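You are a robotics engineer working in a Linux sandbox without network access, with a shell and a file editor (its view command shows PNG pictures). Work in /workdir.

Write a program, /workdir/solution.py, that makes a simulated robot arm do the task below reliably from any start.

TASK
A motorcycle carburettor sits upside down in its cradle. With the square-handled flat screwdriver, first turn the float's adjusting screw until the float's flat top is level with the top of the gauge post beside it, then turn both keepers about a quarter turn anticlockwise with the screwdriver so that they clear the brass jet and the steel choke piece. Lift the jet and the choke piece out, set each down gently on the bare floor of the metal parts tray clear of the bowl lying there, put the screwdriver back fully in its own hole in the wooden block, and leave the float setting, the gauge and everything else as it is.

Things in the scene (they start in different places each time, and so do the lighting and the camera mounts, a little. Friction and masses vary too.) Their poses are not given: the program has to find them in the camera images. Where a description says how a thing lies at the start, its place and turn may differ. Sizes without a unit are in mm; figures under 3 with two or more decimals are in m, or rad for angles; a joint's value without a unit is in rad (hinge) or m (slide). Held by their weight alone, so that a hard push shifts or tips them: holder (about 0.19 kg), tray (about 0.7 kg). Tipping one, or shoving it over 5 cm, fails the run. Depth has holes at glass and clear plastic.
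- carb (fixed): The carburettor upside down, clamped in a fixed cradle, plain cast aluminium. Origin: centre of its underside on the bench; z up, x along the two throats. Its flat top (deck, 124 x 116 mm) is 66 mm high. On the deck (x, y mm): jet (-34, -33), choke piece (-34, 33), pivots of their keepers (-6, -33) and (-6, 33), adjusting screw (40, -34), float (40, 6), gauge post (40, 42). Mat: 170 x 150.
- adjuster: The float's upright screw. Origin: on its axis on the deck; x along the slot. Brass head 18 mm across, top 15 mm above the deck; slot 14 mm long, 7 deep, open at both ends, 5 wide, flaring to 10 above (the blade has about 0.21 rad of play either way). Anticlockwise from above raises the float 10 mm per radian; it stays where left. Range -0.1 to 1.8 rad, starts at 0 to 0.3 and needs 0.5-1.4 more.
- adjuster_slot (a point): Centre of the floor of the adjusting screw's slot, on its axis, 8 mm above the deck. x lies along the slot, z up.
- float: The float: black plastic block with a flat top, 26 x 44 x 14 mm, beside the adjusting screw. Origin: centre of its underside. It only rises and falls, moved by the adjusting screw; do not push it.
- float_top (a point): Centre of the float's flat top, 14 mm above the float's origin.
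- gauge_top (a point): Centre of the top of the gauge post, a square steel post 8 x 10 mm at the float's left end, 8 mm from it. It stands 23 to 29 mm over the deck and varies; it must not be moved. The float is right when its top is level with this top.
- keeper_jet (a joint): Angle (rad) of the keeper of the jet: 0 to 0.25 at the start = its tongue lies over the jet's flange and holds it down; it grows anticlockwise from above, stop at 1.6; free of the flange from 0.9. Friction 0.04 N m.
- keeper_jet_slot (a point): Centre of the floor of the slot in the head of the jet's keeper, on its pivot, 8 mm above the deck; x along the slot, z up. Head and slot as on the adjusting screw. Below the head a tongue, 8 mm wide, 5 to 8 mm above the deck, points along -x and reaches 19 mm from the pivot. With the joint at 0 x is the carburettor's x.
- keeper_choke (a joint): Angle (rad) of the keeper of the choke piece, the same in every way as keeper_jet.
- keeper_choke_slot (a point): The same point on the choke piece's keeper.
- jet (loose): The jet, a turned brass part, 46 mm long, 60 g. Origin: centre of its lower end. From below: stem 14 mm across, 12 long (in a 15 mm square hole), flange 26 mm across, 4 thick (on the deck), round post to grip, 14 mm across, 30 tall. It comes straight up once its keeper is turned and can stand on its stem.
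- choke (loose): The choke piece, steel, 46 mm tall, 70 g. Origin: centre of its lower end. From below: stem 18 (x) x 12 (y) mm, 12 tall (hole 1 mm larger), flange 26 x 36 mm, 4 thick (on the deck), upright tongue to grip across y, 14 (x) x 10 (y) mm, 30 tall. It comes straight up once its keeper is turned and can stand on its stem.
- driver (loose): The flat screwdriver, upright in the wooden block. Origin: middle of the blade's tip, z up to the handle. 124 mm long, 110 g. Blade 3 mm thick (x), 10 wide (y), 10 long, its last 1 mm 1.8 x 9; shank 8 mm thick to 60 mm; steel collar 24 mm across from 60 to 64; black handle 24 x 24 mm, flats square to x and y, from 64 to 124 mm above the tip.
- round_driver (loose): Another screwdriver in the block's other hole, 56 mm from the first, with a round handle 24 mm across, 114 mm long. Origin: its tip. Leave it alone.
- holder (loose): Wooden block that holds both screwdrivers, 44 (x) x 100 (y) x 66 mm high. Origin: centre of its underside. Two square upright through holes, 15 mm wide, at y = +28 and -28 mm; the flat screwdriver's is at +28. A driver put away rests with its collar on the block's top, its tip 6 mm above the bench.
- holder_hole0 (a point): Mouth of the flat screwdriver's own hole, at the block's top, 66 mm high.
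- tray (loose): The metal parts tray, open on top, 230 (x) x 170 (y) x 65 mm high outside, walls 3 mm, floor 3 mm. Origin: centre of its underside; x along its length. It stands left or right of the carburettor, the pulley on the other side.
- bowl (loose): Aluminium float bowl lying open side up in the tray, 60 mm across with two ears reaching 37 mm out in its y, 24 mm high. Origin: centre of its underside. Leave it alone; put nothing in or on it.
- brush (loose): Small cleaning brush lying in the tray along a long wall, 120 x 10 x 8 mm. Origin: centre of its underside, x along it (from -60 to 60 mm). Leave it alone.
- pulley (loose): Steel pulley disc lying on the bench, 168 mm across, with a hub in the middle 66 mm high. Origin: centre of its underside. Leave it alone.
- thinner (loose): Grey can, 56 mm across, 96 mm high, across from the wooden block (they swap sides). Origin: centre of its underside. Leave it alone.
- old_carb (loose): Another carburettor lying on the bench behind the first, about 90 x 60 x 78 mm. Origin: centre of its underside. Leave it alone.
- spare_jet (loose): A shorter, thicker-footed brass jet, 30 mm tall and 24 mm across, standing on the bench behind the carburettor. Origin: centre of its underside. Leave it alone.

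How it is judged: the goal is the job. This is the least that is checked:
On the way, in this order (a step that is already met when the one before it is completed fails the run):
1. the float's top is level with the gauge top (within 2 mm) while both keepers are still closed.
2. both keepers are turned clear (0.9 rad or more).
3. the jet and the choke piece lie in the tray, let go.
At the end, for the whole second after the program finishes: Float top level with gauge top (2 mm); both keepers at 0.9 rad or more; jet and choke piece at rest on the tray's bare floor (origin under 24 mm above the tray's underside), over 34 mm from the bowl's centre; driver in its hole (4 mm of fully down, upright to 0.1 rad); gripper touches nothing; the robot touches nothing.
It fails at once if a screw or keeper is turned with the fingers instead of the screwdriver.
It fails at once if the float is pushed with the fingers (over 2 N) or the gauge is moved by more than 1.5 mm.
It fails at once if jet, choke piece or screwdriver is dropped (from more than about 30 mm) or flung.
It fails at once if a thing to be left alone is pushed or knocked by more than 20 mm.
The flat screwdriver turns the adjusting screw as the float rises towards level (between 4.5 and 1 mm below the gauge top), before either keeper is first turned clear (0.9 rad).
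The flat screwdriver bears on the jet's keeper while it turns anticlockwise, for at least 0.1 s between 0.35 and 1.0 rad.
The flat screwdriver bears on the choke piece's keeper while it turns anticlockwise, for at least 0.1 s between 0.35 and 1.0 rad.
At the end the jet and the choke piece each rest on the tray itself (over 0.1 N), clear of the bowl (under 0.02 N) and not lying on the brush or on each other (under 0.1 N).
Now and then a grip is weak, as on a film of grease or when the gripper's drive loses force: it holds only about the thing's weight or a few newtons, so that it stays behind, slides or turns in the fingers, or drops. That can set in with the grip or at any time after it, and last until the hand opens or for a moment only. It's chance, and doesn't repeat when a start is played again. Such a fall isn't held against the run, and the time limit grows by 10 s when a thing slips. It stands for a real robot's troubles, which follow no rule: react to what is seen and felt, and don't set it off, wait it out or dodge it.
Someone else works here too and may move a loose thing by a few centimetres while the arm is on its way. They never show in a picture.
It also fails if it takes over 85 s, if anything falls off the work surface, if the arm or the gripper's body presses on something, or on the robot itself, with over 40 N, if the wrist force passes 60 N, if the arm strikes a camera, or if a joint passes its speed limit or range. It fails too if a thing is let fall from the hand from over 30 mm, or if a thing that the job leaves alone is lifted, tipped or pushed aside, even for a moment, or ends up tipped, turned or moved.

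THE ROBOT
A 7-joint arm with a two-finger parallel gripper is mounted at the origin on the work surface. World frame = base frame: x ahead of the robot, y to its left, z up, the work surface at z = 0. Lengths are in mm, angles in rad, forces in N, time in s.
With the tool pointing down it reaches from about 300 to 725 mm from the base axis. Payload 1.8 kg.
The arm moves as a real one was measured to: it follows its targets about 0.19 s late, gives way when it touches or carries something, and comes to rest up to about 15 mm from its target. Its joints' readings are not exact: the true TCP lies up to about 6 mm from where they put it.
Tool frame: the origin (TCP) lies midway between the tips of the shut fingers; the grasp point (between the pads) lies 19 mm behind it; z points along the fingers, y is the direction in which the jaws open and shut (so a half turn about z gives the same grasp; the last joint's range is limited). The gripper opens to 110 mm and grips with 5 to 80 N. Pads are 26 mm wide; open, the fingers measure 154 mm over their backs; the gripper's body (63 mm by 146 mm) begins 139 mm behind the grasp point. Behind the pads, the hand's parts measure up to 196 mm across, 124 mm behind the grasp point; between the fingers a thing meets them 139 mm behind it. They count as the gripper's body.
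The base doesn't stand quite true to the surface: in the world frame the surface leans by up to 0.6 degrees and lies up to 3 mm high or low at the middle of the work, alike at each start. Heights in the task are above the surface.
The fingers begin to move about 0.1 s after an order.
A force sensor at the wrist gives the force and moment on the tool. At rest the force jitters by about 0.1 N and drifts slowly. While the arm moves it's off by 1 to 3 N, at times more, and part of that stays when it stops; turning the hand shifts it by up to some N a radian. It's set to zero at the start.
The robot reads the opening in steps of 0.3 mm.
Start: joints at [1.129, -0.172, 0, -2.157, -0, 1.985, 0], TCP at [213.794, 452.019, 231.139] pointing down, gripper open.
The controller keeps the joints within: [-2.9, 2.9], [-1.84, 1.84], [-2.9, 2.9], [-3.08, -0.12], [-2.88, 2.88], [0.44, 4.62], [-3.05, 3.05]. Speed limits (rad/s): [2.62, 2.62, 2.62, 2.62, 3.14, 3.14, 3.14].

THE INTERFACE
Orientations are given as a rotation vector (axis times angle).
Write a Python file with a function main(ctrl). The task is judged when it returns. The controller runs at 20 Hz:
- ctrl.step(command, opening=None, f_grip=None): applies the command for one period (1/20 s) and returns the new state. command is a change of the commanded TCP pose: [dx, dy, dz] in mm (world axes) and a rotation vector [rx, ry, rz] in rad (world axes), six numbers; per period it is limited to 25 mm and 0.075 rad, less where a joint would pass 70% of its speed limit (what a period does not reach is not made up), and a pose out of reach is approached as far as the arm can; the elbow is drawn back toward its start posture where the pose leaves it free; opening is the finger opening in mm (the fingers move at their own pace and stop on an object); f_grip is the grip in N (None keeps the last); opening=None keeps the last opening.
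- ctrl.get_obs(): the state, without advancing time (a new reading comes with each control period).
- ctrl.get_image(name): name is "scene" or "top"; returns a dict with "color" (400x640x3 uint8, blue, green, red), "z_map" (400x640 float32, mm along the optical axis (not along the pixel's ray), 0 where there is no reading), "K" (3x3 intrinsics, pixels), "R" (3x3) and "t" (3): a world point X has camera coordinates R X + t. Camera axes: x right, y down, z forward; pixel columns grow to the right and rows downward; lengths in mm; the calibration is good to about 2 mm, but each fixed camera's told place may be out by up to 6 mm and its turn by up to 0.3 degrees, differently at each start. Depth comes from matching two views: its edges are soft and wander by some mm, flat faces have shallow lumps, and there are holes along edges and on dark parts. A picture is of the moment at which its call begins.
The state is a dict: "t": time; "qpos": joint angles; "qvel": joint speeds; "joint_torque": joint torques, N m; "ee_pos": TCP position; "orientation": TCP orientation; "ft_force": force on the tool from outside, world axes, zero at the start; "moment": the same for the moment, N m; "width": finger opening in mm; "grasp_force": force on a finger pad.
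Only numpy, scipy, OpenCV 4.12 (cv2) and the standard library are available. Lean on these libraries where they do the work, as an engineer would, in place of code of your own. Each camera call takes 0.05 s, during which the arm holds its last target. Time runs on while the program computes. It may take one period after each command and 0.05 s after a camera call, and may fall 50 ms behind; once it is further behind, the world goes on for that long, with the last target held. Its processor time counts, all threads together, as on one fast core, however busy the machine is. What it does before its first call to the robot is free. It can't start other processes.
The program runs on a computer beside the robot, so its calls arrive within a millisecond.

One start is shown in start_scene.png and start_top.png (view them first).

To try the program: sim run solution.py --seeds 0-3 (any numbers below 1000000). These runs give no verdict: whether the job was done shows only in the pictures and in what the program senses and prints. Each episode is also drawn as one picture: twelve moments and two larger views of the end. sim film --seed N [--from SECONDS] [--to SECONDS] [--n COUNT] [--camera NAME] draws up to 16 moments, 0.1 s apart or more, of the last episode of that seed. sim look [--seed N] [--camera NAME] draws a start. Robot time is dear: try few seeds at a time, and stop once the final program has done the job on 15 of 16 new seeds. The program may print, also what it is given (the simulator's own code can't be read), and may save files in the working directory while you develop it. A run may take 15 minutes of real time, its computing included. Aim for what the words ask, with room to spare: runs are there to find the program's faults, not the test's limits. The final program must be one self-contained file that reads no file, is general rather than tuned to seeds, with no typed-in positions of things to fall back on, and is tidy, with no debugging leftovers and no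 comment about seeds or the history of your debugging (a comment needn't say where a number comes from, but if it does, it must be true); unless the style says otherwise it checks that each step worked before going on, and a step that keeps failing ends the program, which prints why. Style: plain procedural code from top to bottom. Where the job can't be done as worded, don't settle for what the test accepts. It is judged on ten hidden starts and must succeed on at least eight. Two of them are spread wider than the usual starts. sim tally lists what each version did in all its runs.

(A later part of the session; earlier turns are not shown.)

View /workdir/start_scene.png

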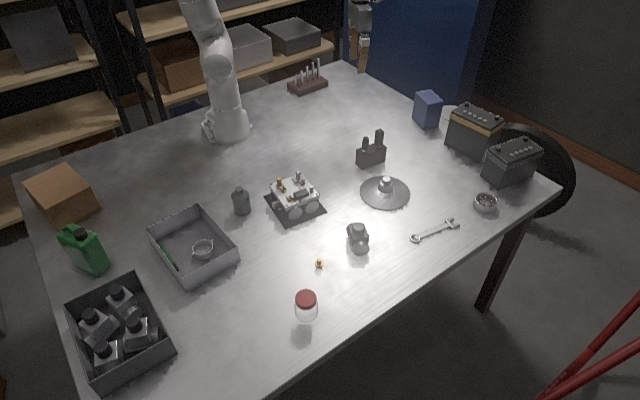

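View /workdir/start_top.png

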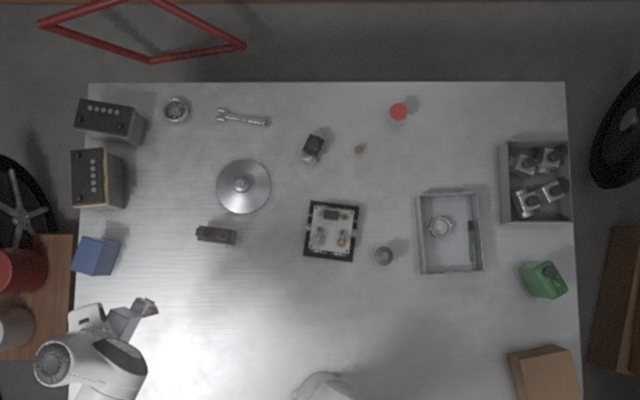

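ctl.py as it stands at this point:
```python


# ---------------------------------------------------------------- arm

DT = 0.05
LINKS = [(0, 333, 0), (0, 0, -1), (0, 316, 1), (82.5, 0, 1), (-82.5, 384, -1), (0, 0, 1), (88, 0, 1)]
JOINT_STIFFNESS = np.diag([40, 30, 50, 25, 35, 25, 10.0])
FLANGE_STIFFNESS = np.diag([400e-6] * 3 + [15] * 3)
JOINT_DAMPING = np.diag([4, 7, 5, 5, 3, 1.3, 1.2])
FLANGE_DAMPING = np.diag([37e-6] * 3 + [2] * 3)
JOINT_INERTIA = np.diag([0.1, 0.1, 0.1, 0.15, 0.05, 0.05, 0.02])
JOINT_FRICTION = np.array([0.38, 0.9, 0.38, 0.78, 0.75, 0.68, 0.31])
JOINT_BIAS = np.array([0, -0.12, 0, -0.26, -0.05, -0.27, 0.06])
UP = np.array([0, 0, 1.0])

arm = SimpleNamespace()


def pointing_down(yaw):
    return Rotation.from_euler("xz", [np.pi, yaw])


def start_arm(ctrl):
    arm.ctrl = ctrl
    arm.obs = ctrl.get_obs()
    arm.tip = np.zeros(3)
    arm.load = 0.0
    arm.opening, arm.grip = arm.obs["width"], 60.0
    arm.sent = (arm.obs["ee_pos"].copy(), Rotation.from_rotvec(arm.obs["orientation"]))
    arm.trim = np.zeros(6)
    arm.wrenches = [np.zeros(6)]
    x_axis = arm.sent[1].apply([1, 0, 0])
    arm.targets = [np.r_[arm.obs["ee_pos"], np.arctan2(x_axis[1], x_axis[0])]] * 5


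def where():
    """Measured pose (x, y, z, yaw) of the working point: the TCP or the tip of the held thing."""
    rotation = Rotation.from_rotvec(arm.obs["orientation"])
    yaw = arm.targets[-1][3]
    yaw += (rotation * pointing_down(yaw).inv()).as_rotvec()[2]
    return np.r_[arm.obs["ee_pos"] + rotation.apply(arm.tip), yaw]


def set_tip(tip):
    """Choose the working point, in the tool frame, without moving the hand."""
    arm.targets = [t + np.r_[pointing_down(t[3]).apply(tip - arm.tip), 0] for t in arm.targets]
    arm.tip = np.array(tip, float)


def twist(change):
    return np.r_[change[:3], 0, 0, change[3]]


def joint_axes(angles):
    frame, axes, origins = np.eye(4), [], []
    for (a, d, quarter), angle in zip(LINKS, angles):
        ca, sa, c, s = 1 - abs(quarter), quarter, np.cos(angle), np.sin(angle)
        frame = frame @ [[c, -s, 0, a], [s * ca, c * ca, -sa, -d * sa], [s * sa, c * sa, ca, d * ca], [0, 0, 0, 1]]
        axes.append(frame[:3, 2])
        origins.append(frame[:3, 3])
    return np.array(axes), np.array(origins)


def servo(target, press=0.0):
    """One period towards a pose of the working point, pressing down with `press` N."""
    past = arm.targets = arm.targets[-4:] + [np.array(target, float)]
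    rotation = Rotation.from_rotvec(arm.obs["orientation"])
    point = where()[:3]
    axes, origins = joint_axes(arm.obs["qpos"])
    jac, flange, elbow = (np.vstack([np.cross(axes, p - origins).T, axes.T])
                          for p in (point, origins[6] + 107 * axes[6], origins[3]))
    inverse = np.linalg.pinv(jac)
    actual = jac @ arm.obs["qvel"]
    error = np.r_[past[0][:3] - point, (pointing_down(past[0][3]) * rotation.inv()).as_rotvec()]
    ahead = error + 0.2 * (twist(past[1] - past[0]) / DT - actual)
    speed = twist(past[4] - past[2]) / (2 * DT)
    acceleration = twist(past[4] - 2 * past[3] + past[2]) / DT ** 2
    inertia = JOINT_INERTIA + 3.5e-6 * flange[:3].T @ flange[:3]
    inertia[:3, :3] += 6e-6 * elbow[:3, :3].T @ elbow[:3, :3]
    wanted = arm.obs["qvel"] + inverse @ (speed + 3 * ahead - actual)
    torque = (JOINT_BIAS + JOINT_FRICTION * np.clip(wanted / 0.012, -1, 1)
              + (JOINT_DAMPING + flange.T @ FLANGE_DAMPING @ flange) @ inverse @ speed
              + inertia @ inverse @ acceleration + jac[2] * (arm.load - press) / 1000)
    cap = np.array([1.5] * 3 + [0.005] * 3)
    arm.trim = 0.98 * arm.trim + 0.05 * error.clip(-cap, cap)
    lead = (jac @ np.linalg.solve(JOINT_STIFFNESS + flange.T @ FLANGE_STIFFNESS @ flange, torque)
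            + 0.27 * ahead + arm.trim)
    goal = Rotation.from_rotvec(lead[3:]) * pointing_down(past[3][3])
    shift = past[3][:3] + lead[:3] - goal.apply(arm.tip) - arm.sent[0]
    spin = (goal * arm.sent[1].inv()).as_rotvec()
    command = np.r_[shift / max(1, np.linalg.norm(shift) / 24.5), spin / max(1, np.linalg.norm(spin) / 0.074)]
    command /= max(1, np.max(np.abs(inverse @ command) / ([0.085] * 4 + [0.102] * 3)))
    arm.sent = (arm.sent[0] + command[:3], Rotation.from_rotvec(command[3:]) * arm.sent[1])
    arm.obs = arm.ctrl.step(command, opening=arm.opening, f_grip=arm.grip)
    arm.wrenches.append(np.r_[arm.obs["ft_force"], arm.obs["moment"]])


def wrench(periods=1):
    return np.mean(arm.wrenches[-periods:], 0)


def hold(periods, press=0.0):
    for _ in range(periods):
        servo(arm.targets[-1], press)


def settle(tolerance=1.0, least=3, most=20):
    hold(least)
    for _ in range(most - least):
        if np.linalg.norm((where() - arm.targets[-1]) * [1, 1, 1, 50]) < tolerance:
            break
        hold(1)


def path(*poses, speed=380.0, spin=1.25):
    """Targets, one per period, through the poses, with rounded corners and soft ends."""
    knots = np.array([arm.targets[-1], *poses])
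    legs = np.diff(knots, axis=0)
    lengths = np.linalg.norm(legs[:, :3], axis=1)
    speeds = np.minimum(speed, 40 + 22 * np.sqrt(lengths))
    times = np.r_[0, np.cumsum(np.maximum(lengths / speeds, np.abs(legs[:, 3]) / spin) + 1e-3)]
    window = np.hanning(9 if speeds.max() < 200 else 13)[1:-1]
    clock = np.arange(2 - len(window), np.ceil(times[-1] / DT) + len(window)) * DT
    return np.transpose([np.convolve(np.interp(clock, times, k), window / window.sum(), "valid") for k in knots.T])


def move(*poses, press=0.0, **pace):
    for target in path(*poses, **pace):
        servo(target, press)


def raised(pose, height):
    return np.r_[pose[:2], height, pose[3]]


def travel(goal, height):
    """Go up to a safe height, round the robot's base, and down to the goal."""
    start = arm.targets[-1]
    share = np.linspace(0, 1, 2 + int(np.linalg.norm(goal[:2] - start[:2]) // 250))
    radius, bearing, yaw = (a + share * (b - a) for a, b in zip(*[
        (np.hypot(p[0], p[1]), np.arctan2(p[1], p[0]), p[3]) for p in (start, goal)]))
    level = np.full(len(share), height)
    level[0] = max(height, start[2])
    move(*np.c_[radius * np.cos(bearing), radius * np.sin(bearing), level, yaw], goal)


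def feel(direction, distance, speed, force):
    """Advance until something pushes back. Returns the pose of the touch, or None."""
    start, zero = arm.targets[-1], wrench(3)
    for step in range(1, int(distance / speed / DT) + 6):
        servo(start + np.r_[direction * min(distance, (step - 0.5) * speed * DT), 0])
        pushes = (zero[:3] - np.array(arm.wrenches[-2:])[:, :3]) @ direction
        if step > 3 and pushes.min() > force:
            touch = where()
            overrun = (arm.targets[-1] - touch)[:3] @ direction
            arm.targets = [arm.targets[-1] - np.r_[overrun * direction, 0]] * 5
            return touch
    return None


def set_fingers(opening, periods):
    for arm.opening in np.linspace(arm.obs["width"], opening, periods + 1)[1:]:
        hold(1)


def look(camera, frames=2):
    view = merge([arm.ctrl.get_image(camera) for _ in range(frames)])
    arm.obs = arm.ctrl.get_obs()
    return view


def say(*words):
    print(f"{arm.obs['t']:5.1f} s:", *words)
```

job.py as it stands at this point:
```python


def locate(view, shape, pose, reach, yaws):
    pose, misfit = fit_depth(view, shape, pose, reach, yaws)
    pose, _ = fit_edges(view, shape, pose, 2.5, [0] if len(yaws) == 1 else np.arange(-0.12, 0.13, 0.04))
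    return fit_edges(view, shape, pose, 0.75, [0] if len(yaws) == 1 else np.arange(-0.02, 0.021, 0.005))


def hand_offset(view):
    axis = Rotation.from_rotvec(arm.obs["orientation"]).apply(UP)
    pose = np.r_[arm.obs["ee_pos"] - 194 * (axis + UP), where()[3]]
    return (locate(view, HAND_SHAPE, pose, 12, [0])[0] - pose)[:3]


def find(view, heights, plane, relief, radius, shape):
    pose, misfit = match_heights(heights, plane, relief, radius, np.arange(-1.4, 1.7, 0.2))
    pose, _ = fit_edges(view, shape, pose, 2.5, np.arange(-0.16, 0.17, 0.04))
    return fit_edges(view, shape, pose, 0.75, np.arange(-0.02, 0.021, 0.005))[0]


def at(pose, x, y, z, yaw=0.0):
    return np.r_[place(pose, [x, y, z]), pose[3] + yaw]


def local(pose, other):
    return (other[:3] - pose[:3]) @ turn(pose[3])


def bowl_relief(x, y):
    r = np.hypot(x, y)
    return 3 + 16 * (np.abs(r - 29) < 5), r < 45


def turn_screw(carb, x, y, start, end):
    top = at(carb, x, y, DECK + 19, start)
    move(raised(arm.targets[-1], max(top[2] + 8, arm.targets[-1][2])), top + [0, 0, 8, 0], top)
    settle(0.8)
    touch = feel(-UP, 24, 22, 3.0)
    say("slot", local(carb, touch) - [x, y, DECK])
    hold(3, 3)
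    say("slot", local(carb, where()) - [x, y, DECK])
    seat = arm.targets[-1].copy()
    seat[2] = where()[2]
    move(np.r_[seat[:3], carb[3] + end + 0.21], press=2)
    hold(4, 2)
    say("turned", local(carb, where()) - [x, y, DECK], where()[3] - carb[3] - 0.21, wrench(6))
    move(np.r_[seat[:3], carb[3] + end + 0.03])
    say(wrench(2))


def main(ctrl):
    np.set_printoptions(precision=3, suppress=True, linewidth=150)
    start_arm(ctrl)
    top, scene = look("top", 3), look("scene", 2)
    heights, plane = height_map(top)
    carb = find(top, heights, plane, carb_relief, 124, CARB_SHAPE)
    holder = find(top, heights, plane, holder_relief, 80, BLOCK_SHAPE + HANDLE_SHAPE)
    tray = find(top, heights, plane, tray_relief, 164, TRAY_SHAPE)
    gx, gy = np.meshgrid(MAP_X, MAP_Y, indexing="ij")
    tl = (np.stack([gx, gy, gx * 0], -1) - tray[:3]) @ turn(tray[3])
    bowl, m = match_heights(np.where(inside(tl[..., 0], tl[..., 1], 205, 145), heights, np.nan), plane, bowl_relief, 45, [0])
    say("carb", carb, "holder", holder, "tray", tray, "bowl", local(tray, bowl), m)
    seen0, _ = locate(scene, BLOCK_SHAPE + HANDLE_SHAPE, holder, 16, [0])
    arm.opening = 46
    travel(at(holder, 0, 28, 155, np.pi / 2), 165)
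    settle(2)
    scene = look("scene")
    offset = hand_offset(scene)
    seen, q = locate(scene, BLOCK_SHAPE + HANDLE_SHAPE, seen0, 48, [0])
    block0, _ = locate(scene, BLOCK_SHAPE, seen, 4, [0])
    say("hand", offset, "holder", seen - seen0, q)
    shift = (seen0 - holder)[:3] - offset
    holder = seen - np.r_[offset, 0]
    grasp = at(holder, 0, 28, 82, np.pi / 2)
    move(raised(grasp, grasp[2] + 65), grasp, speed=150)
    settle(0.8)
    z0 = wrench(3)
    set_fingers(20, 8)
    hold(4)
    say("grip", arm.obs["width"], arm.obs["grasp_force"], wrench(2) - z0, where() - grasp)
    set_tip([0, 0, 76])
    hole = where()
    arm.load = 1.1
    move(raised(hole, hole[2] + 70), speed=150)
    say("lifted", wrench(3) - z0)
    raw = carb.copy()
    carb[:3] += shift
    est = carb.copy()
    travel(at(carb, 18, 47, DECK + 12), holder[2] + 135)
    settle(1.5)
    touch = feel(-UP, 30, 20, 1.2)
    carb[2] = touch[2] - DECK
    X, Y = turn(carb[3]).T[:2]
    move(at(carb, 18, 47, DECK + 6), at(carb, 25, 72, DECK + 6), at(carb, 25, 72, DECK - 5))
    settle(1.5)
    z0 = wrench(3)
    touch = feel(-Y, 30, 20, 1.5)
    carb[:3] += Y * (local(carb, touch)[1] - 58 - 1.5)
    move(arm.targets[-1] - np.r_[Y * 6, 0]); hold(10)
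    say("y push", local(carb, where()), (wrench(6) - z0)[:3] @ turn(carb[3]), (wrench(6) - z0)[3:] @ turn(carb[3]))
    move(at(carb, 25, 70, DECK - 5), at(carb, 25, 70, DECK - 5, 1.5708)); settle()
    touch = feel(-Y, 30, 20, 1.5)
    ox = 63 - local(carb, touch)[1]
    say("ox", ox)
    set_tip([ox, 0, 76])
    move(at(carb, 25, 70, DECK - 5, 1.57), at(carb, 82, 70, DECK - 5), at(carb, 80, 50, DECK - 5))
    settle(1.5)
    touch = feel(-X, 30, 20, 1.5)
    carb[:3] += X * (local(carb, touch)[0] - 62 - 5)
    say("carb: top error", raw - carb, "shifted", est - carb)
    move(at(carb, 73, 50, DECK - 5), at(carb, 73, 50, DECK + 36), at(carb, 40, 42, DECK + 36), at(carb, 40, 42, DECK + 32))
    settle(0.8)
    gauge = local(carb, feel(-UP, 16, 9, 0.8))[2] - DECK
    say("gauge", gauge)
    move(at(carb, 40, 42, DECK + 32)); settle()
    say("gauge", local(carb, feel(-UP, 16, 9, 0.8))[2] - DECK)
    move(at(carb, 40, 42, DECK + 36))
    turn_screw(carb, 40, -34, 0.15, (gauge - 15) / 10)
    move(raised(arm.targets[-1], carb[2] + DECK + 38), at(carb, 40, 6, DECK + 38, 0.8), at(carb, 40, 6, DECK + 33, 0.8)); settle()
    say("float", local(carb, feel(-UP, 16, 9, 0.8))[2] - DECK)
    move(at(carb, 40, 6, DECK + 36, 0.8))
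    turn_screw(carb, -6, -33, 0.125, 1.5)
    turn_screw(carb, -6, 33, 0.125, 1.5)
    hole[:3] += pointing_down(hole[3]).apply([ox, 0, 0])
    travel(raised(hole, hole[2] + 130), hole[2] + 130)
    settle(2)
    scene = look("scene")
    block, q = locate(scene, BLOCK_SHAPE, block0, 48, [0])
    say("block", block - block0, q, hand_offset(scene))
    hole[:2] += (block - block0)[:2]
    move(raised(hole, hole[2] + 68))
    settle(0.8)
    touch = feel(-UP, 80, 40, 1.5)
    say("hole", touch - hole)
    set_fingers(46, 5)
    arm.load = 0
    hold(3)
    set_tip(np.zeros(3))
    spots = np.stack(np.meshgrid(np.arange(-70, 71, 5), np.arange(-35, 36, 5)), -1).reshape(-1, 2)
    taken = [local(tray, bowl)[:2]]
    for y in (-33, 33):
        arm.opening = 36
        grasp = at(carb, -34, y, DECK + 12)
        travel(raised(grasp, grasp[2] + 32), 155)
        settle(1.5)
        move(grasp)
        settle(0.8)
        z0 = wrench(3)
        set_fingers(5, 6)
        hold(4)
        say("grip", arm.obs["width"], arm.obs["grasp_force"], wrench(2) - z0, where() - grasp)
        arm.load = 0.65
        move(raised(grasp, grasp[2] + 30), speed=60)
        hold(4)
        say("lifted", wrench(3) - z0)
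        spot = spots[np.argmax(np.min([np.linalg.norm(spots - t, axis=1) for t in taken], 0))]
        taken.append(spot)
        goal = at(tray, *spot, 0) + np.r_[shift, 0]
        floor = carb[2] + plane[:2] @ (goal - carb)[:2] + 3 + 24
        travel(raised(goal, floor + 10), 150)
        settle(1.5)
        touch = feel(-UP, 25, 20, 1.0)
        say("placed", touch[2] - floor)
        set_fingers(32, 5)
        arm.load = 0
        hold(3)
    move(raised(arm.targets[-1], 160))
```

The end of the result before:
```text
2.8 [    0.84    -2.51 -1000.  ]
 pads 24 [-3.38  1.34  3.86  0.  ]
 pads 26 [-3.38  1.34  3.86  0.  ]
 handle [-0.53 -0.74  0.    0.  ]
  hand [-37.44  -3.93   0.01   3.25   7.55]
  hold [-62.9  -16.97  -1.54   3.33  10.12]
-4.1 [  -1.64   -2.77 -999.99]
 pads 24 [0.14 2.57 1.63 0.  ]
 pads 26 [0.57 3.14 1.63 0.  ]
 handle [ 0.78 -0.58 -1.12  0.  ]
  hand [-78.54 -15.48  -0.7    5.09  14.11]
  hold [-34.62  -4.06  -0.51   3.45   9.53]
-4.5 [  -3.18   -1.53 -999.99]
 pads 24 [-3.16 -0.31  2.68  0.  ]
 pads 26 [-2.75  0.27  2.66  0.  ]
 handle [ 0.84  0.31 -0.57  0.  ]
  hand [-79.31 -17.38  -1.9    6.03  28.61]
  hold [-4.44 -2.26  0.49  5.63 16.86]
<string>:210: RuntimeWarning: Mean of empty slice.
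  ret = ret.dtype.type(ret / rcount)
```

```bash
cd /workdir; python3 - <<'E'
s=open('ctl.py').read()
s=s.replace("arm.trim = 0.98 * arm.trim + 0.05 * error","arm.trim = 0.98 * arm.trim + 0.1 * error").replace("[0.38, 0.9, 0.38,","[0.48, 0.9, 0.3,")
s=s.replace('''        if np.linalg.norm((where() - arm.targets[-1]) * [1, 1, 1, 50]) < tolerance:''','''        if np.linalg.norm((where() - arm.targets[-1]) * [1, 1, 0.5, 30]) < tolerance:''')
open('ctl.py','w').write(s)
s=open('job.py').read()
s=s[:s.index("def turn_screw")]+'''def grip(width):
    """Close on a thing, moving over to it if one finger meets it first."""
    zero, start = wrench(3), arm.targets[-1]
    jaws = turn(start[3])[:, 1]
    shift = 0.0
    for arm.opening in np.arange(arm.obs["width"] - 2, width - 6, -2.0):
        push = np.cross(wrench()[3:] - zero[3:], -UP) @ jaws / 0.3
        if not shift and abs(push) > 0.25:
            shift = -np.sign(push) * max(arm.obs["width"] - width, 0.01) / 2
        servo(start + np.r_[shift * jaws, 0])
    arm.opening = 0
    hold(4)
    say("grip", arm.obs["width"], arm.obs["grasp_force"], "shift", shift, wrench(2) - zero)


def turn_screw(carb, x, y, start, end):
    top = at(carb, x, y, DECK + 18, start)
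    move(raised(arm.targets[-1], max(top[2] + 8, arm.targets[-1][2])), top + [0, 0, 8, 0], top)
    settle(1.0)
    touch = feel(-UP, 24, 22, 2.5)
    hold(2, 2)
    landed = local(carb, where()) - [x, y, DECK]
    seat = raised(arm.targets[-1], where()[2])
    move(np.r_[seat[:3], carb[3] + end + 0.36], press=2)
    hold(3, 2)
    loaded, turned = wrench(5), local(carb, where()) - [x, y, DECK]
    move(np.r_[seat[:3], carb[3] + end + 0.16])
    say("slot", landed, turned, "torque %.3f" % (wrench(2) - loaded)[5], arm.obs["width"], arm.obs["grasp_force"])


def find_tray(top):
    heights, plane = height_map(top)
    tray = find(top, heights, plane, tray_relief, 164, TRAY_SHAPE)
    gx, gy = np.meshgrid(MAP_X, MAP_Y, indexing="ij")
    tl = (np.stack([gx, gy, gx * 0], -1) - tray[:3]) @ turn(tray[3])
    bowl, m = match_heights(np.where(inside(tl[..., 0], tl[..., 1], 205, 145), heights, np.nan), plane, bowl_relief, 45, [0])
    say("tray", tray, "bowl", local(tray, bowl), m)
    return tray, bowl


def main(ctrl):
    start_arm(ctrl)
    top, scene = look("top", 3), look("scene", 2)
    heights, plane = height_map(top)
    carb = find(top, heights, plane, carb_relief, 124, CARB_SHAPE)
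    holder = find(top, heights, plane, holder_relief, 80, BLOCK_SHAPE + HANDLE_SHAPE)
    say("carb", carb, "holder", holder)
    tray, bowl = find_tray(top)
    tray0, _ = locate(scene, TRAY_SHAPE, tray, 16, [0])
    seen0, _ = locate(scene, BLOCK_SHAPE + HANDLE_SHAPE, holder, 16, [0])
    arm.opening = 46
    travel(at(holder, 0, 28, 158, np.pi / 2), 165)
    settle(3)
    scene = look("scene")
    offset = hand_offset(scene)
    seen, q = locate(scene, BLOCK_SHAPE + HANDLE_SHAPE, seen0, 48, [0])
    block0, _ = locate(scene, BLOCK_SHAPE, seen, 4, [0])
    say("hand", offset, "holder", seen - seen0, q)
    shift = (seen0 - holder)[:3] - offset
    holder = seen - np.r_[offset, 0]
    grasp = at(holder, 0, 28, 82, np.pi / 2)
    move(raised(grasp, grasp[2] + 70), grasp, speed=150)
    settle(1.2, 5)
    grip(24)
    set_tip([0, 0, 76])
    hole = where()
    arm.load = 1.1
    move(raised(hole, hole[2] + 70), speed=150)
    raw = carb.copy()
    carb[:3] += shift
    est = carb.copy()
    Q = np.pi / 2
    travel(at(carb, 2, 0, DECK + 10, Q), holder[2] + 135)
    settle(3)
    touch = feel(-UP, 30, 20, 1.2)
    carb[2] = touch[2] - DECK
    X, Y = turn(carb[3]).T[:2]
    move(at(carb, 2, 0, DECK + 45, Q), at(carb, 82, 40, DECK + 45, Q), at(carb, 80, 40, DECK - 5, Q))
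    settle(3)
    touch = feel(-X, 35, 25, 1.2)
    carb[:3] += X * (local(carb, touch)[0] - 62 - 1.5)
    move(at(carb, 77, 40, DECK - 5, Q), at(carb, 77, 40, DECK - 5)); settle(3)
    touch = feel(-X, 25, 25, 1.2)
    ox = 67 - local(carb, touch)[0]
    set_tip([ox, 0, 76])
    move(at(carb, 76, 40, DECK - 5), at(carb, 76, 78, DECK - 5), at(carb, 40, 76, DECK - 5))
    settle(3)
    touch = feel(-Y, 35, 25, 1.2)
    carb[:3] += Y * (local(carb, touch)[1] - 58 - 1.5)
    say("ox %.1f" % ox, "carb: top error", raw - carb, "shifted", est - carb)
    move(at(carb, 40, 64, DECK - 5), at(carb, 40, 64, DECK + 36), at(carb, 40, 42, DECK + 36), at(carb, 40, 42, DECK + 32))
    settle(1.5)
    gauge = local(carb, feel(-UP, 16, 9, 0.8))[2] - DECK + 0.35
    say("gauge", gauge)
    move(at(carb, 40, 42, DECK + 36))
    turn_screw(carb, 40, -34, 0.15, (gauge - 15) / 10)
    turn_screw(carb, -6, -33, 0.125, 1.48)
    look("scene")
    turn_screw(carb, -6, 33, 0.125, 1.48)
    hole[:3] += pointing_down(hole[3]).apply([ox, 0, 0])
    travel(raised(hole, hole[2] + 130), hole[2] + 130)
    settle(3)
    scene = look("scene")
    block, q = locate(scene, BLOCK_SHAPE, block0, 48, [0])
    say("block", block - block0, q, hand_offset(scene))
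    hole[:2] += (block - block0)[:2]
    move(raised(hole, hole[2] + 68))
    settle(1.0)
    touch = feel(-UP, 80, 45, 1.5)
    say("hole", touch - hole)
    set_fingers(46, 5)
    arm.load = 0
    hold(3)
    set_tip(np.zeros(3))
    spots = np.stack(np.meshgrid(np.arange(-70, 71, 5), np.arange(-35, 36, 5)), -1).reshape(-1, 2)
    taken = [local(tray, bowl)[:2]]
    for y, w in ((-33, 14), (33, 10)):
        arm.opening = 32
        grasp = at(carb, -34, y, DECK + 12)
        travel(raised(grasp, grasp[2] + 32), 155)
        settle(2)
        move(grasp)
        settle(1.2, 4)
        z0 = wrench(3)
        grip(w)
        arm.load = 0.65
        move(raised(grasp, grasp[2] + 30), speed=60)
        tray, bowl = find_tray(look("top"))
        say("lifted", wrench(3) - z0, arm.obs["width"])
        spot = spots[np.argmax(np.min([np.linalg.norm(spots - t, axis=1) for t in taken], 0))]
        taken.append(spot)
        goal = at(tray, *spot, 0) + carb - raw
        floor = carb[2] + plane[:2] @ (goal - carb)[:2] + 3 + 24
        travel(raised(goal, 110), 140)
        settle(4)
        t1, q = locate(look("scene"), TRAY_SHAPE, tray0, 48, [0])
        say("tray moved", t1 - tray0, q)
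        move(raised(goal, floor + 8))
        settle(3)
        touch = feel(-UP, 25, 20, 1.0)
        say("placed", touch[2] - floor, arm.obs["width"], arm.obs["grasp_force"])
        set_fingers(32, 5)
        arm.load = 0
        hold(3)
    travel(at(carb, -100, 0, 200), 200)
    settle(5)
    look("top"), look("scene")
'''
open('job.py','w').write(s)
E
cat per.py ctl.py job.py wrap.py > dev.py; sim run dev.py --seeds 3-10
```

```text
seed 3: ran (63.28 s, 1.07 s of it while the program computed)
  peaks (forces smoothed over 0.04 s; joint_speed as a share of its limit): {'wrist_N': 8.62, 'joint_speed': 0.53}
  printed:
      0.2 s: carb [562.01  17.79   1.01  -0.21] holder [482.94 323.75  -4.    -0.07]
      0.2 s: tray [ 496.77 -182.96   -6.65    0.02] bowl [8.29 2.79 6.75] 3.1150622
      2.7 s: hand [-7.38  0.88 -5.65] holder [-0.69  0.69 -0.71  0.  ] 0.9297297297297298
      4.8 s: grip 21.9 59.998200232785166 shift 0.0 [-0.46 -0.16  1.47 -0.05  0.1   0.  ]
     16.0 s: ox -1.8 carb: top error [-3.79 -1.82  6.    0.  ] shifted [1.02 3.77 5.33 0.  ]
     17.4 s: gauge 29.517199437629223
     22.0 s: slot [ 0.19 -0.17  7.86] [ 0.45 -0.08  7.93] torque 0.025 21.9 59.99907630106463
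     27.9 s: slot [ 0.44 -0.95  8.11] [0.6  0.   8.21] torque 0.020 21.9 59.99937881279038
     33.4 s: slot [ 0.5  -0.03  7.86] [0.57 0.41 7.95] torque 0.022 21.9 59.99891218732955
     35.5 s: block [0.52 0.57 1.16 0.  ] 0.9457831325301205 [-5.96  0.58 -4.71]
     38.9 s: hole [ 0.73 -0.16 -0.2  -0.  ]
     43.5 s: grip 10.22 59.99514799565077 shift 0.0 [-0.51 -0.18  2.72 -0.06  0.15 -0.01]
     44.4 s: tray [ 469.85 -155.77   -8.59    1.49] bowl [-21.87 -31.9    8.66] 4.9262166
     44.4 s: lifted [-0.06 -0.01 -0.16 -0.01 -0.   -0.  ] 10.22
     47.1 s: tray moved [-1.12 -0.08  1.28  0.  ] 0.916083916083916
     48.8 s: placed -1.037336943718831 10.22 59.997040810994804
     54.1 s: grip 7.3 60.00000487634679 shift -0.548 [ 0.58  1.25  0.6   0.37 -0.17 -0.  ]
     55.1 s: tray [ 496.01 -181.52   -6.98    0.02] bowl [9.02 1.29 7.04] 3.812444
     55.1 s: lifted [ 0.18 -0.2   0.13 -0.02 -0.03 -0.01] 7.3
     57.4 s: tray moved [-0.22 -0.25  4.25  0.  ] 0.8024475524475524
     59.1 s: placed -0.6211886431857394 7.3 60.00003669352736
    log 5576
seed 4: ran (68.55 s, 1.15 s of it while the program computed)
  peaks (forces smoothed over 0.04 s; joint_speed as a share of its limit): {'wrist_N': 38.47, 'joint_speed': 0.54}
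  printed:
      0.2 s: carb [635.75 113.23  -5.5   -0.17] holder [ 311.33 -390.2    -3.98   -0.06]
      0.2 s: tray [479.13 319.23  -5.46  -0.12] bowl [20.62  3.26 -1.1 ] 3.361273
      4.6 s: hand [0.01 3.83 3.85] holder [-0.21 -0.17  2.02  0.  ] 0.8670212765957447
      6.6 s: grip 21.9 59.999900385923866 shift 0.0 [ 0.05 -0.22  0.39  0.02 -0.05 -0.01]
     17.8 s: ox -0.8 carb: top error [-9.61  1.9  -6.96  0.  ] shifted [-4.69 -3.53 -0.76  0.  ]
     19.5 s: gauge 27.674405486790768
     24.0 s: slot [-0.47  0.41  7.85] [ 0.38 -0.46  8.03] torque 0.020 21.9 59.999801071257934
     29.7 s: slot [-0.01 -0.28  8.15] [ 0.52 -0.28  8.26] torque 0.018 21.9 59.99985031628967
     35.9 s: slot [0.6  0.15 8.  ] [0.3  0.79 8.09] torque 0.025 21.9 59.9999046275434
     39.4 s: block [-0.11  0.45 -1.4   0.  ] 0.9408284023668639 [-0.74  2.    4.23]
     42.1 s: hole [ 0.72 -0.37 -0.25  0.  ]
     47.7 s: grip 9.636000000000001 60.76427136082202 shift 0.0 [ 0.01 -0.32  2.24  0.04 -0.07  0.01]
     48.7 s: tray [ 661.01 -216.88  -19.81    0.5 ] bowl [ 30.2  -25.97  12.21] 8.288127
     48.7 s: lifted [ 0.42 -0.54  0.26 -0.01 -0.03  0.  ] 9.636000000000001
     51.1 s: tray moved [ 0.44  0.23 -0.53  0.  ] 0.942652329749104
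     53.2 s: placed 60.677760949171926 9.636000000000001 60.4855277761817
     58.5 s: grip 7.008 59.999790481233504 shift -0.548 [-0.14  0.49  1.28  0.3   0.05  0.  ]
     59.4 s: tray [ 631.97 -358.06  -20.77   -0.92] bowl [-49.97 -27.13  14.66] 8.236439
     59.4 s: lifted [-0.42 -0.24 -0.35 -0.02  0.01  0.  ] 7.008
     62.0 s: tray moved [ 0.26 -0.25  0.27  0.  ] 0.9516129032258065
     64.1 s: placed 16.64326080257669 7.008 60.00231706057093
    log 3959
seed 5: ran (58.9 s, 1.05 s of it while the program computed)
  peaks (forces smoothed over 0.04 s; joint_speed as a share of its limit): {'wrist_N': 6.72, 'joint_speed': 0.43}
  printed:
      0.2 s: carb [486.29 -65.65   3.18  -0.21] holder [491.51 403.95  -1.28  -0.08]
      0.2 s: tray [ 445.07 -280.6     1.89   -0.03] bowl [-55.96  28.94   0.42] 3.7109785
      2.7 s: hand [-3.05 -3.12 -1.62] holder [-0.59 -0.04  1.31  0.  ] 0.8702702702702703
      4.7 s: grip 21.9 59.97416209294897 shift 3.622 [ 0.87  0.02  0.43 -0.03 -0.36  0.01]
     15.7 s: ox -3.4 carb: top error [-4.24  5.01  3.22  0.  ] shifted [-6.29  9.64  1.56  0.  ]
     17.6 s: gauge 25.68469510886022
     22.1 s: slot [ 0.51 -0.06 10.01] [ 0.68 -0.   10.09] torque 0.026 21.316 60.00209974765767
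     26.6 s: slot [ 0.58 -0.55 10.25] [ 0.78  0.21 10.38] torque 0.020 21.316 60.00248478812864
     32.4 s: slot [ 0.47  0.04 10.04] [ 0.7   0.29 10.15] torque 0.026 21.316 60.008072746413745
     35.4 s: block [-4.28 -6.03  1.22  0.  ] 0.8795180722891566 [-3.48 -2.78 -1.84]
     37.1 s: hole [ 0.69 -0.39 61.83  0.  ]
     41.6 s: grip 6.132000000000001 60.00019752653316 shift -0.5919999999999996 [ 0.14  0.95  0.18  0.25 -0.02 -0.02]
     42.6 s: tray [ 444.63 -279.36   -2.85   -0.05] bowl [-60.44  16.66   5.24] 6.518486
     42.6 s: lifted [-0.04 -0.01 -0.67 -0.03  0.01  0.  ] 6.132000000000001
     44.6 s: tray moved [ 1.07 -0.33  1.09  0.  ] 0.8118466898954704
     46.2 s: placed 0.6018240449771497 6.132000000000001 59.9997017509304
     50.6 s: grip 4.672 60.00018998194719 shift -1.5700000000000003 [ 0.15  2.46  2.01  0.88 -0.04 -0.01]
     51.5 s: tray [ 444.58 -279.17   -1.95   -0.05] bowl [-55.84  26.68   4.28] 3.6648786
     51.5 s: lifted [-0.33 -0.03 -0.16 -0.04  0.01 -0.01] 4.672
     53.5 s: tray moved [0.17 0.1  1.14 0.  ] 0.8205574912891986
     55.1 s: placed 0.3519339457946984 4.672 60.00442489705165
    log 3311
seed 6: ran (63.18 s, 1.18 s of it while the program computed)
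  peaks (forces smoothed over 0.04 s; joint_speed as a share of its limit): {'wrist_N': 10.73, 'joint_speed': 0.6}
  printed:
      0.2 s: carb [599.79  24.97  -2.98  -0.04] holder [ 361.48 -291.4     3.15   -0.23]
      0.2 s: tray [585.   345.46  -5.97  -0.03] bowl [-15.11   4.17  -0.36] 2.3740876
      4.2 s: hand [2.68 3.27 0.36] holder [-0.12  0.4   1.78  0.  ] 0.89375
      6.2 s: grip 21.9 60.000015424393496 shift 2.5999999999999996 [ 0.68 -0.05  0.53 -0.15 -0.25  0.02]
     16.5 s: ox -1.0 carb: top error [-6.62 -0.1  -3.71  0.  ] shifted [-6.88  0.15 -6.06  0.  ]
     18.8 s: gauge 23.143013942100175
     23.4 s: slot [ 0.23 -0.09  7.86] [ 0.56 -0.11  7.9 ] torque 0.028 21.9 59.99991074211721
     28.8 s: slot [-0.11 -1.28  8.06] [ 0.47 -0.3   8.17] torque 0.016 21.9 59.999859509152884
     35.0 s: slot [ 0.45 -0.6   7.89] [0.57 0.52 7.96] torque 0.007 21.9 59.99988985246091
     37.5 s: block [-0.76  0.02 -1.66  0.  ] 0.9432624113475178 [ 1.98  2.13 -0.36]
     40.2 s: hole [ 0.98 -0.5  -0.26  0.  ]
     44.6 s: grip 9.636000000000001 59.99680418986827 shift -0.5919999999999996 [-0.37  0.17  1.94  0.1   0.1  -0.  ]
     45.5 s: tray [584.87 345.97  -4.9   -0.04] bowl [-15.    3.5  -1.3] 2.8127713
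     45.5 s: lifted [-0.12 -0.52 -0.21 -0.01 -0.03  0.01] 9.636000000000001
     48.0 s: tray moved [0.68 0.48 0.22 0.  ] 0.8446428571428571
     49.7 s: placed 1.290288135774066 9.636000000000001 59.99709353316575
     53.9 s: grip 7.3 60.00006025441053 shift -0.548 [-0.16  0.59  1.35  0.38  0.05  0.02]
     54.9 s: tray [584.74 345.74  -3.93  -0.04] bowl [-14.88   3.74  -2.26] 2.6482532
     54.9 s: lifted [-0.22 -0.52  0.32 -0.01 -0.02  0.02] 7.3
     57.3 s: tray moved [1.04 0.04 0.66 0.  ] 0.9517857142857142
     58.9 s: placed 1.9684871206956096 7.3 59.99971030832967
    log 3701
seed 7: ran (62.26 s, 1.16 s of it while the program computed)
  peaks (forces smoothed over 0.04 s; joint_speed as a share of its limit): {'wrist_N': 9.29, 'joint_speed': 0.43}
  printed:
      0.2 s: carb [542.37  21.37   2.     0.13] holder [415.86 245.94  -1.87  -0.12]
      0.2 s: tray [ 555.7  -318.92   -1.83   -0.07] bowl [23.34 15.46  2.12] 3.153706
      2.6 s: hand [-5.34  3.14  0.59] holder [-0.02 -0.01  0.08  0.  ] 0.8983957219251337
      4.6 s: grip 22.776 59.996983414882834 shift 0.0 [ 0.2  -0.21  0.77 -0.03 -0.05  0.  ]
     15.7 s: ox -0.0 carb: top error [-4.44  1.78  0.48  0.  ] shifted [1.72 5.23 3.39 0.  ]
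     17.7 s: gauge 25.314338630255442
     22.8 s: slot [ 0.92 -0.61  7.74] [0.95 0.64 7.79] torque 0.022 22.776 59.997164081080996
     28.3 s: slot [ 0.22 -1.    8.07] [ 0.37 -0.19  8.12] torque 0.026 22.776 59.997150253144014
     34.0 s: slot [0.5  0.18 7.97] [ 0.52 -0.14  8.  ] torque 0.034 22.776 59.99692362204186
     36.2 s: block [-0.38  0.34 -0.37  0.  ] 0.9761904761904762 [-3.63  3.58  1.73]
     38.9 s: hole [ 1.11  0.29 -0.14 -0.  ]
     43.1 s: grip 9.636000000000001 60.00201323535293 shift 0.0 [-0.25  0.47  1.03  0.13  0.02 -0.  ]
     44.1 s: tray [ 555.91 -318.42   -2.33   -0.07] bowl [22.85 19.94  2.68] 3.6376395
     44.1 s: lifted [-0.04  0.05  0.02 -0.01  0.01 -0.01] 9.636000000000001
     46.5 s: tray moved [-0.04  0.52 -1.44  0.  ] 0.9498269896193772
     48.2 s: placed -0.03871886918581424 9.636000000000001 60.00070975162089
     53.0 s: grip 7.008 59.99969498220024 shift -1.5700000000000003 [-0.41  2.11  1.48  0.71  0.19  0.01]
     53.9 s: tray [ 555.63 -318.11   -1.61   -0.07] bowl [28.13 19.98  1.75] 3.3161738
     53.9 s: lifted [ 0.01 -0.46 -0.09 -0.05  0.01  0.  ] 7.008
     56.4 s: tray moved [0.06 0.15 0.98 0.  ] 0.916955017301038
     58.0 s: placed -0.19857682605275784 7.008 59.99908636195414
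    log 1982
seed 8: ran (61.34 s, 1.09 s of it while the program computed)
  peaks (forces smoothed over 0.04 s; joint_speed as a share of its limit): {'wrist_N': 7.66, 'joint_speed': 0.43}
  printed:
      0.2 s: carb [ 506.89 -120.25    3.33   -0.29] holder [401.61 330.27  -1.63  -0.16]
      0.2 s: tray [600.58 209.22   3.73   0.07] bowl [29.4  -1.43 -4.96] 3.220949
      2.3 s: hand [ 4.08 -0.44 -9.23] holder [-0.39 -0.28 -0.68  0.  ] 0.8716577540106952
      4.3 s: grip 21.9 59.84131453039538 shift 0.0 [-0.38 -0.05  1.54  0.01  0.01  0.  ]
     15.8 s: ox 5.5 carb: top error [-1.88  1.71  4.07  0.  ] shifted [1.19 1.45 4.5  0.  ]
     17.7 s: gauge 25.83487521076095
     22.2 s: slot [ 1.41 -0.36  7.85] [0.39 0.33 7.93] torque 0.030 21.9 59.92989157581178
     26.9 s: slot [0.83 0.61 8.26] [ 0.15 -0.34  8.22] torque 0.019 21.9 59.92842789120914
     32.5 s: slot [0.71 0.33 7.97] [0.31 0.09 7.93] torque 0.017 21.9 59.92941428339691
     35.1 s: block [ 0.47 -0.89 -2.14  0.  ] 0.8571428571428571 [ 5.73 -0.6  -7.93]
     37.9 s: hole [ 1.04  0.41 -0.15 -0.  ]
     42.7 s: grip 9.927999999999999 59.99583230819553 shift 0.0 [ 0.16  0.3   0.56  0.13 -0.02  0.  ]
     43.7 s: tray [602.24 207.06  -2.02   0.05] bowl [27.88  1.41  0.77] 3.0313406
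     43.7 s: lifted [-0.01 -0.05 -0.37  0.01  0.01 -0.  ] 9.927999999999999
     46.2 s: tray moved [-0.36 -0.76  0.13  0.  ] 0.9751332149200711
     47.9 s: placed 0.194622396793946 9.927999999999999 59.99756874516606
     52.3 s: grip 7.3 59.99927403812762 shift -0.548 [ 0.06  1.13  0.71  0.5  -0.11  0.01]
     53.2 s: tray [602.04 206.89  -0.52   0.06] bowl [28.1   1.43 -0.6 ] 3.4807997
     53.2 s: lifted [ 0.15 -0.44  0.24 -0.03 -0.02 -0.  ] 7.3
     55.5 s: tray moved [-0.01  0.01 -0.01  0.  ] 0.8898756660746003
     57.2 s: placed 0.3539639631029985 7.3 60.00002781547664
    log 4037
seed 9: ran (61.62 s, 1.22 s of it while the program computed)
  peaks (forces smoothed over 0.04 s; joint_speed as a share of its limit): {'wrist_N': 6.98, 'joint_speed': 0.6}
  printed:
      0.2 s: carb [564.64  23.47  -1.93  -0.21] holder [ 359.29 -395.     -1.9    -0.21]
      0.2 s: tray [ 610.71 -236.96   -4.96    0.06] bowl [ 37.39 -30.53   0.95] 5.4437933
      4.6 s: hand [-1.84  5.6   1.31] holder [-0.03  0.45 -1.31  0.  ] 0.925531914893617
      6.7 s: grip 21.9 59.99568598646874 shift 1.5779999999999994 [ 0.14  0.45  0.04  0.03 -0.04 -0.  ]
     17.8 s: ox -1.0 carb: top error [4.4  3.17 4.45 0.  ] shifted [ 0.92 -1.54  4.79  0.  ]
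     19.4 s: gauge 28.380566904622164
     23.8 s: slot [ 0.74 -1.34 11.47] [ 1.65 -2.18 11.69] torque 0.012 21.316 60.0038840406601
     28.9 s: slot [ 0.26 -1.17 11.81] [ 1.56 -2.07 11.93] torque 0.018 21.316 60.004380368900456
     34.2 s: slot [ 0.29 -0.65 11.54] [ 1.85 -1.67 11.71] torque 0.010 21.316 60.006571911835636
     37.0 s: block [ 0.01 -0.    0.01  0.  ] 0.9349112426035503 [-0.84  5.29  1.07]
     38.4 s: hole [ 0.73 -0.27 61.79  0.  ]
     42.8 s: grip 7.3 60.00103053054772 shift 0.0 [-0.3  -0.1   1.59 -0.05  0.05 -0.  ]
     43.7 s: tray [ 611.52 -235.46   -9.49    0.06] bowl [58.7   1.94  5.26] 5.587167
     43.7 s: lifted [-0.46 -0.02 -0.69 -0.03 -0.01  0.  ] 7.3
     45.7 s: tray moved [-0.21  0.09 -0.25  0.  ] 0.9808695652173913
     47.4 s: placed -0.24506702360472588 7.3 60.000700067030266
     52.2 s: grip 5.548 60.000050583912525 shift -0.548 [-0.09  0.28  0.76  0.07 -0.02 -0.  ]
     53.1 s: tray [ 611.67 -234.83  -10.17    0.08] bowl [63.52 -0.25  5.99] 5.745168
     53.1 s: lifted [-0.19 -0.1  -0.43 -0.01 -0.01 -0.01] 5.548
     55.6 s: tray moved [-0.96 -0.22  0.29  0.  ] 0.9304347826086956
     57.4 s: placed -0.030875983923479566 5.548 60.00050813017879
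    log 4024
seed 10: ran (64.4 s, 1.1 s of it while the program computed)
  peaks (forces smoothed over 0.04 s; joint_speed as a share of its limit): {'wrist_N': 10.43, 'joint_speed': 0.55}
  printed:
      0.2 s: carb [596.3  -88.39  -4.19  -0.17] holder [ 305.69 -331.94   -2.67    0.01]
      0.2 s: tray [546.48 261.39 -11.57  -0.1 ] bowl [12.17 14.83  6.96] 3.0437884
      4.4 s: hand [ 2.62  8.7  -1.22] holder [ 1.33 -0.76  2.48  0.  ] 0.93048128342246
      6.4 s: grip 23.067999999999998 59.971780329433386 shift -1.5779999999999994 [-0.46 -0.25  0.18  0.01  0.1   0.  ]
     17.0 s: ox -1.9 carb: top error [-5.02  4.53 -2.29  0.  ] shifted [-2.43  0.79 -1.59  0.  ]
     19.0 s: gauge 24.48547474538683
     24.1 s: slot [ 0.61 -0.15  7.83] [0.47 0.75 7.95] torque 0.029 22.776 59.9870966358867
     29.6 s: slot [ 0.1  -0.92  8.13] [0.13 0.79 8.17] torque 0.024 22.776 59.9895150262455
     35.8 s: slot [ 0.3  -0.92  7.9 ] [-0.1   0.92  7.94] torque 0.036 22.776 59.994715543143684
     38.1 s: block [-0.71 -0.07 -1.41  0.  ] 0.9640718562874252 [ 0.68  8.09 -1.13]
     40.9 s: hole [ 1.02 -0.59 -0.15  0.  ]
     45.7 s: grip 9.927999999999999 59.993280661292374 shift 0.0 [-0.48  0.61  1.44  0.19  0.02 -0.01]
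     46.6 s: tray [550.58 260.9   -7.59  -0.1 ] bowl [ 8.04 14.93  3.12] 3.2626705
     46.6 s: lifted [-0.36  0.02  0.03 -0.   -0.02 -0.  ] 9.927999999999999
     49.1 s: tray moved [0.69 0.48 0.22 0.  ] 0.9661921708185054
     50.9 s: placed -1.769977266810244 9.927999999999999 59.99374772887677
     55.2 s: grip 7.3 59.99794669216499 shift -0.548 [-0.35  0.05  1.99  0.17  0.01  0.01]
     56.1 s: tray [550.59 260.91  -7.75  -0.1 ] bowl [ 8.03 14.92  3.18] 3.7136092
     56.1 s: lifted [ 0.03 -0.46  0.32 -0.   -0.02  0.  ] 7.3
     58.5 s: tray moved [ 0.48  0.69 -0.02  0.  ] 0.800711743772242
     60.2 s: placed -0.8849425925054888 7.3 59.99845382917556
    log 6447
seed 3 drawn, picture: /workdir/pics/film_19_3.png
seed 4 drawn, picture: /workdir/pics/film_19_4.png
seed 5 drawn, picture: /workdir/pics/film_19_5.png
seed 6 drawn, picture: /workdir/pics/film_19_6.png
seed 7 drawn, picture: /workdir/pics/film_19_7.png
seed 8 drawn, picture: /workdir/pics/film_19_8.png
seed 9 drawn, picture: /workdir/pics/film_19_9.png
seed 10 drawn, picture: /workdir/pics/film_19_10.png
8 run
```

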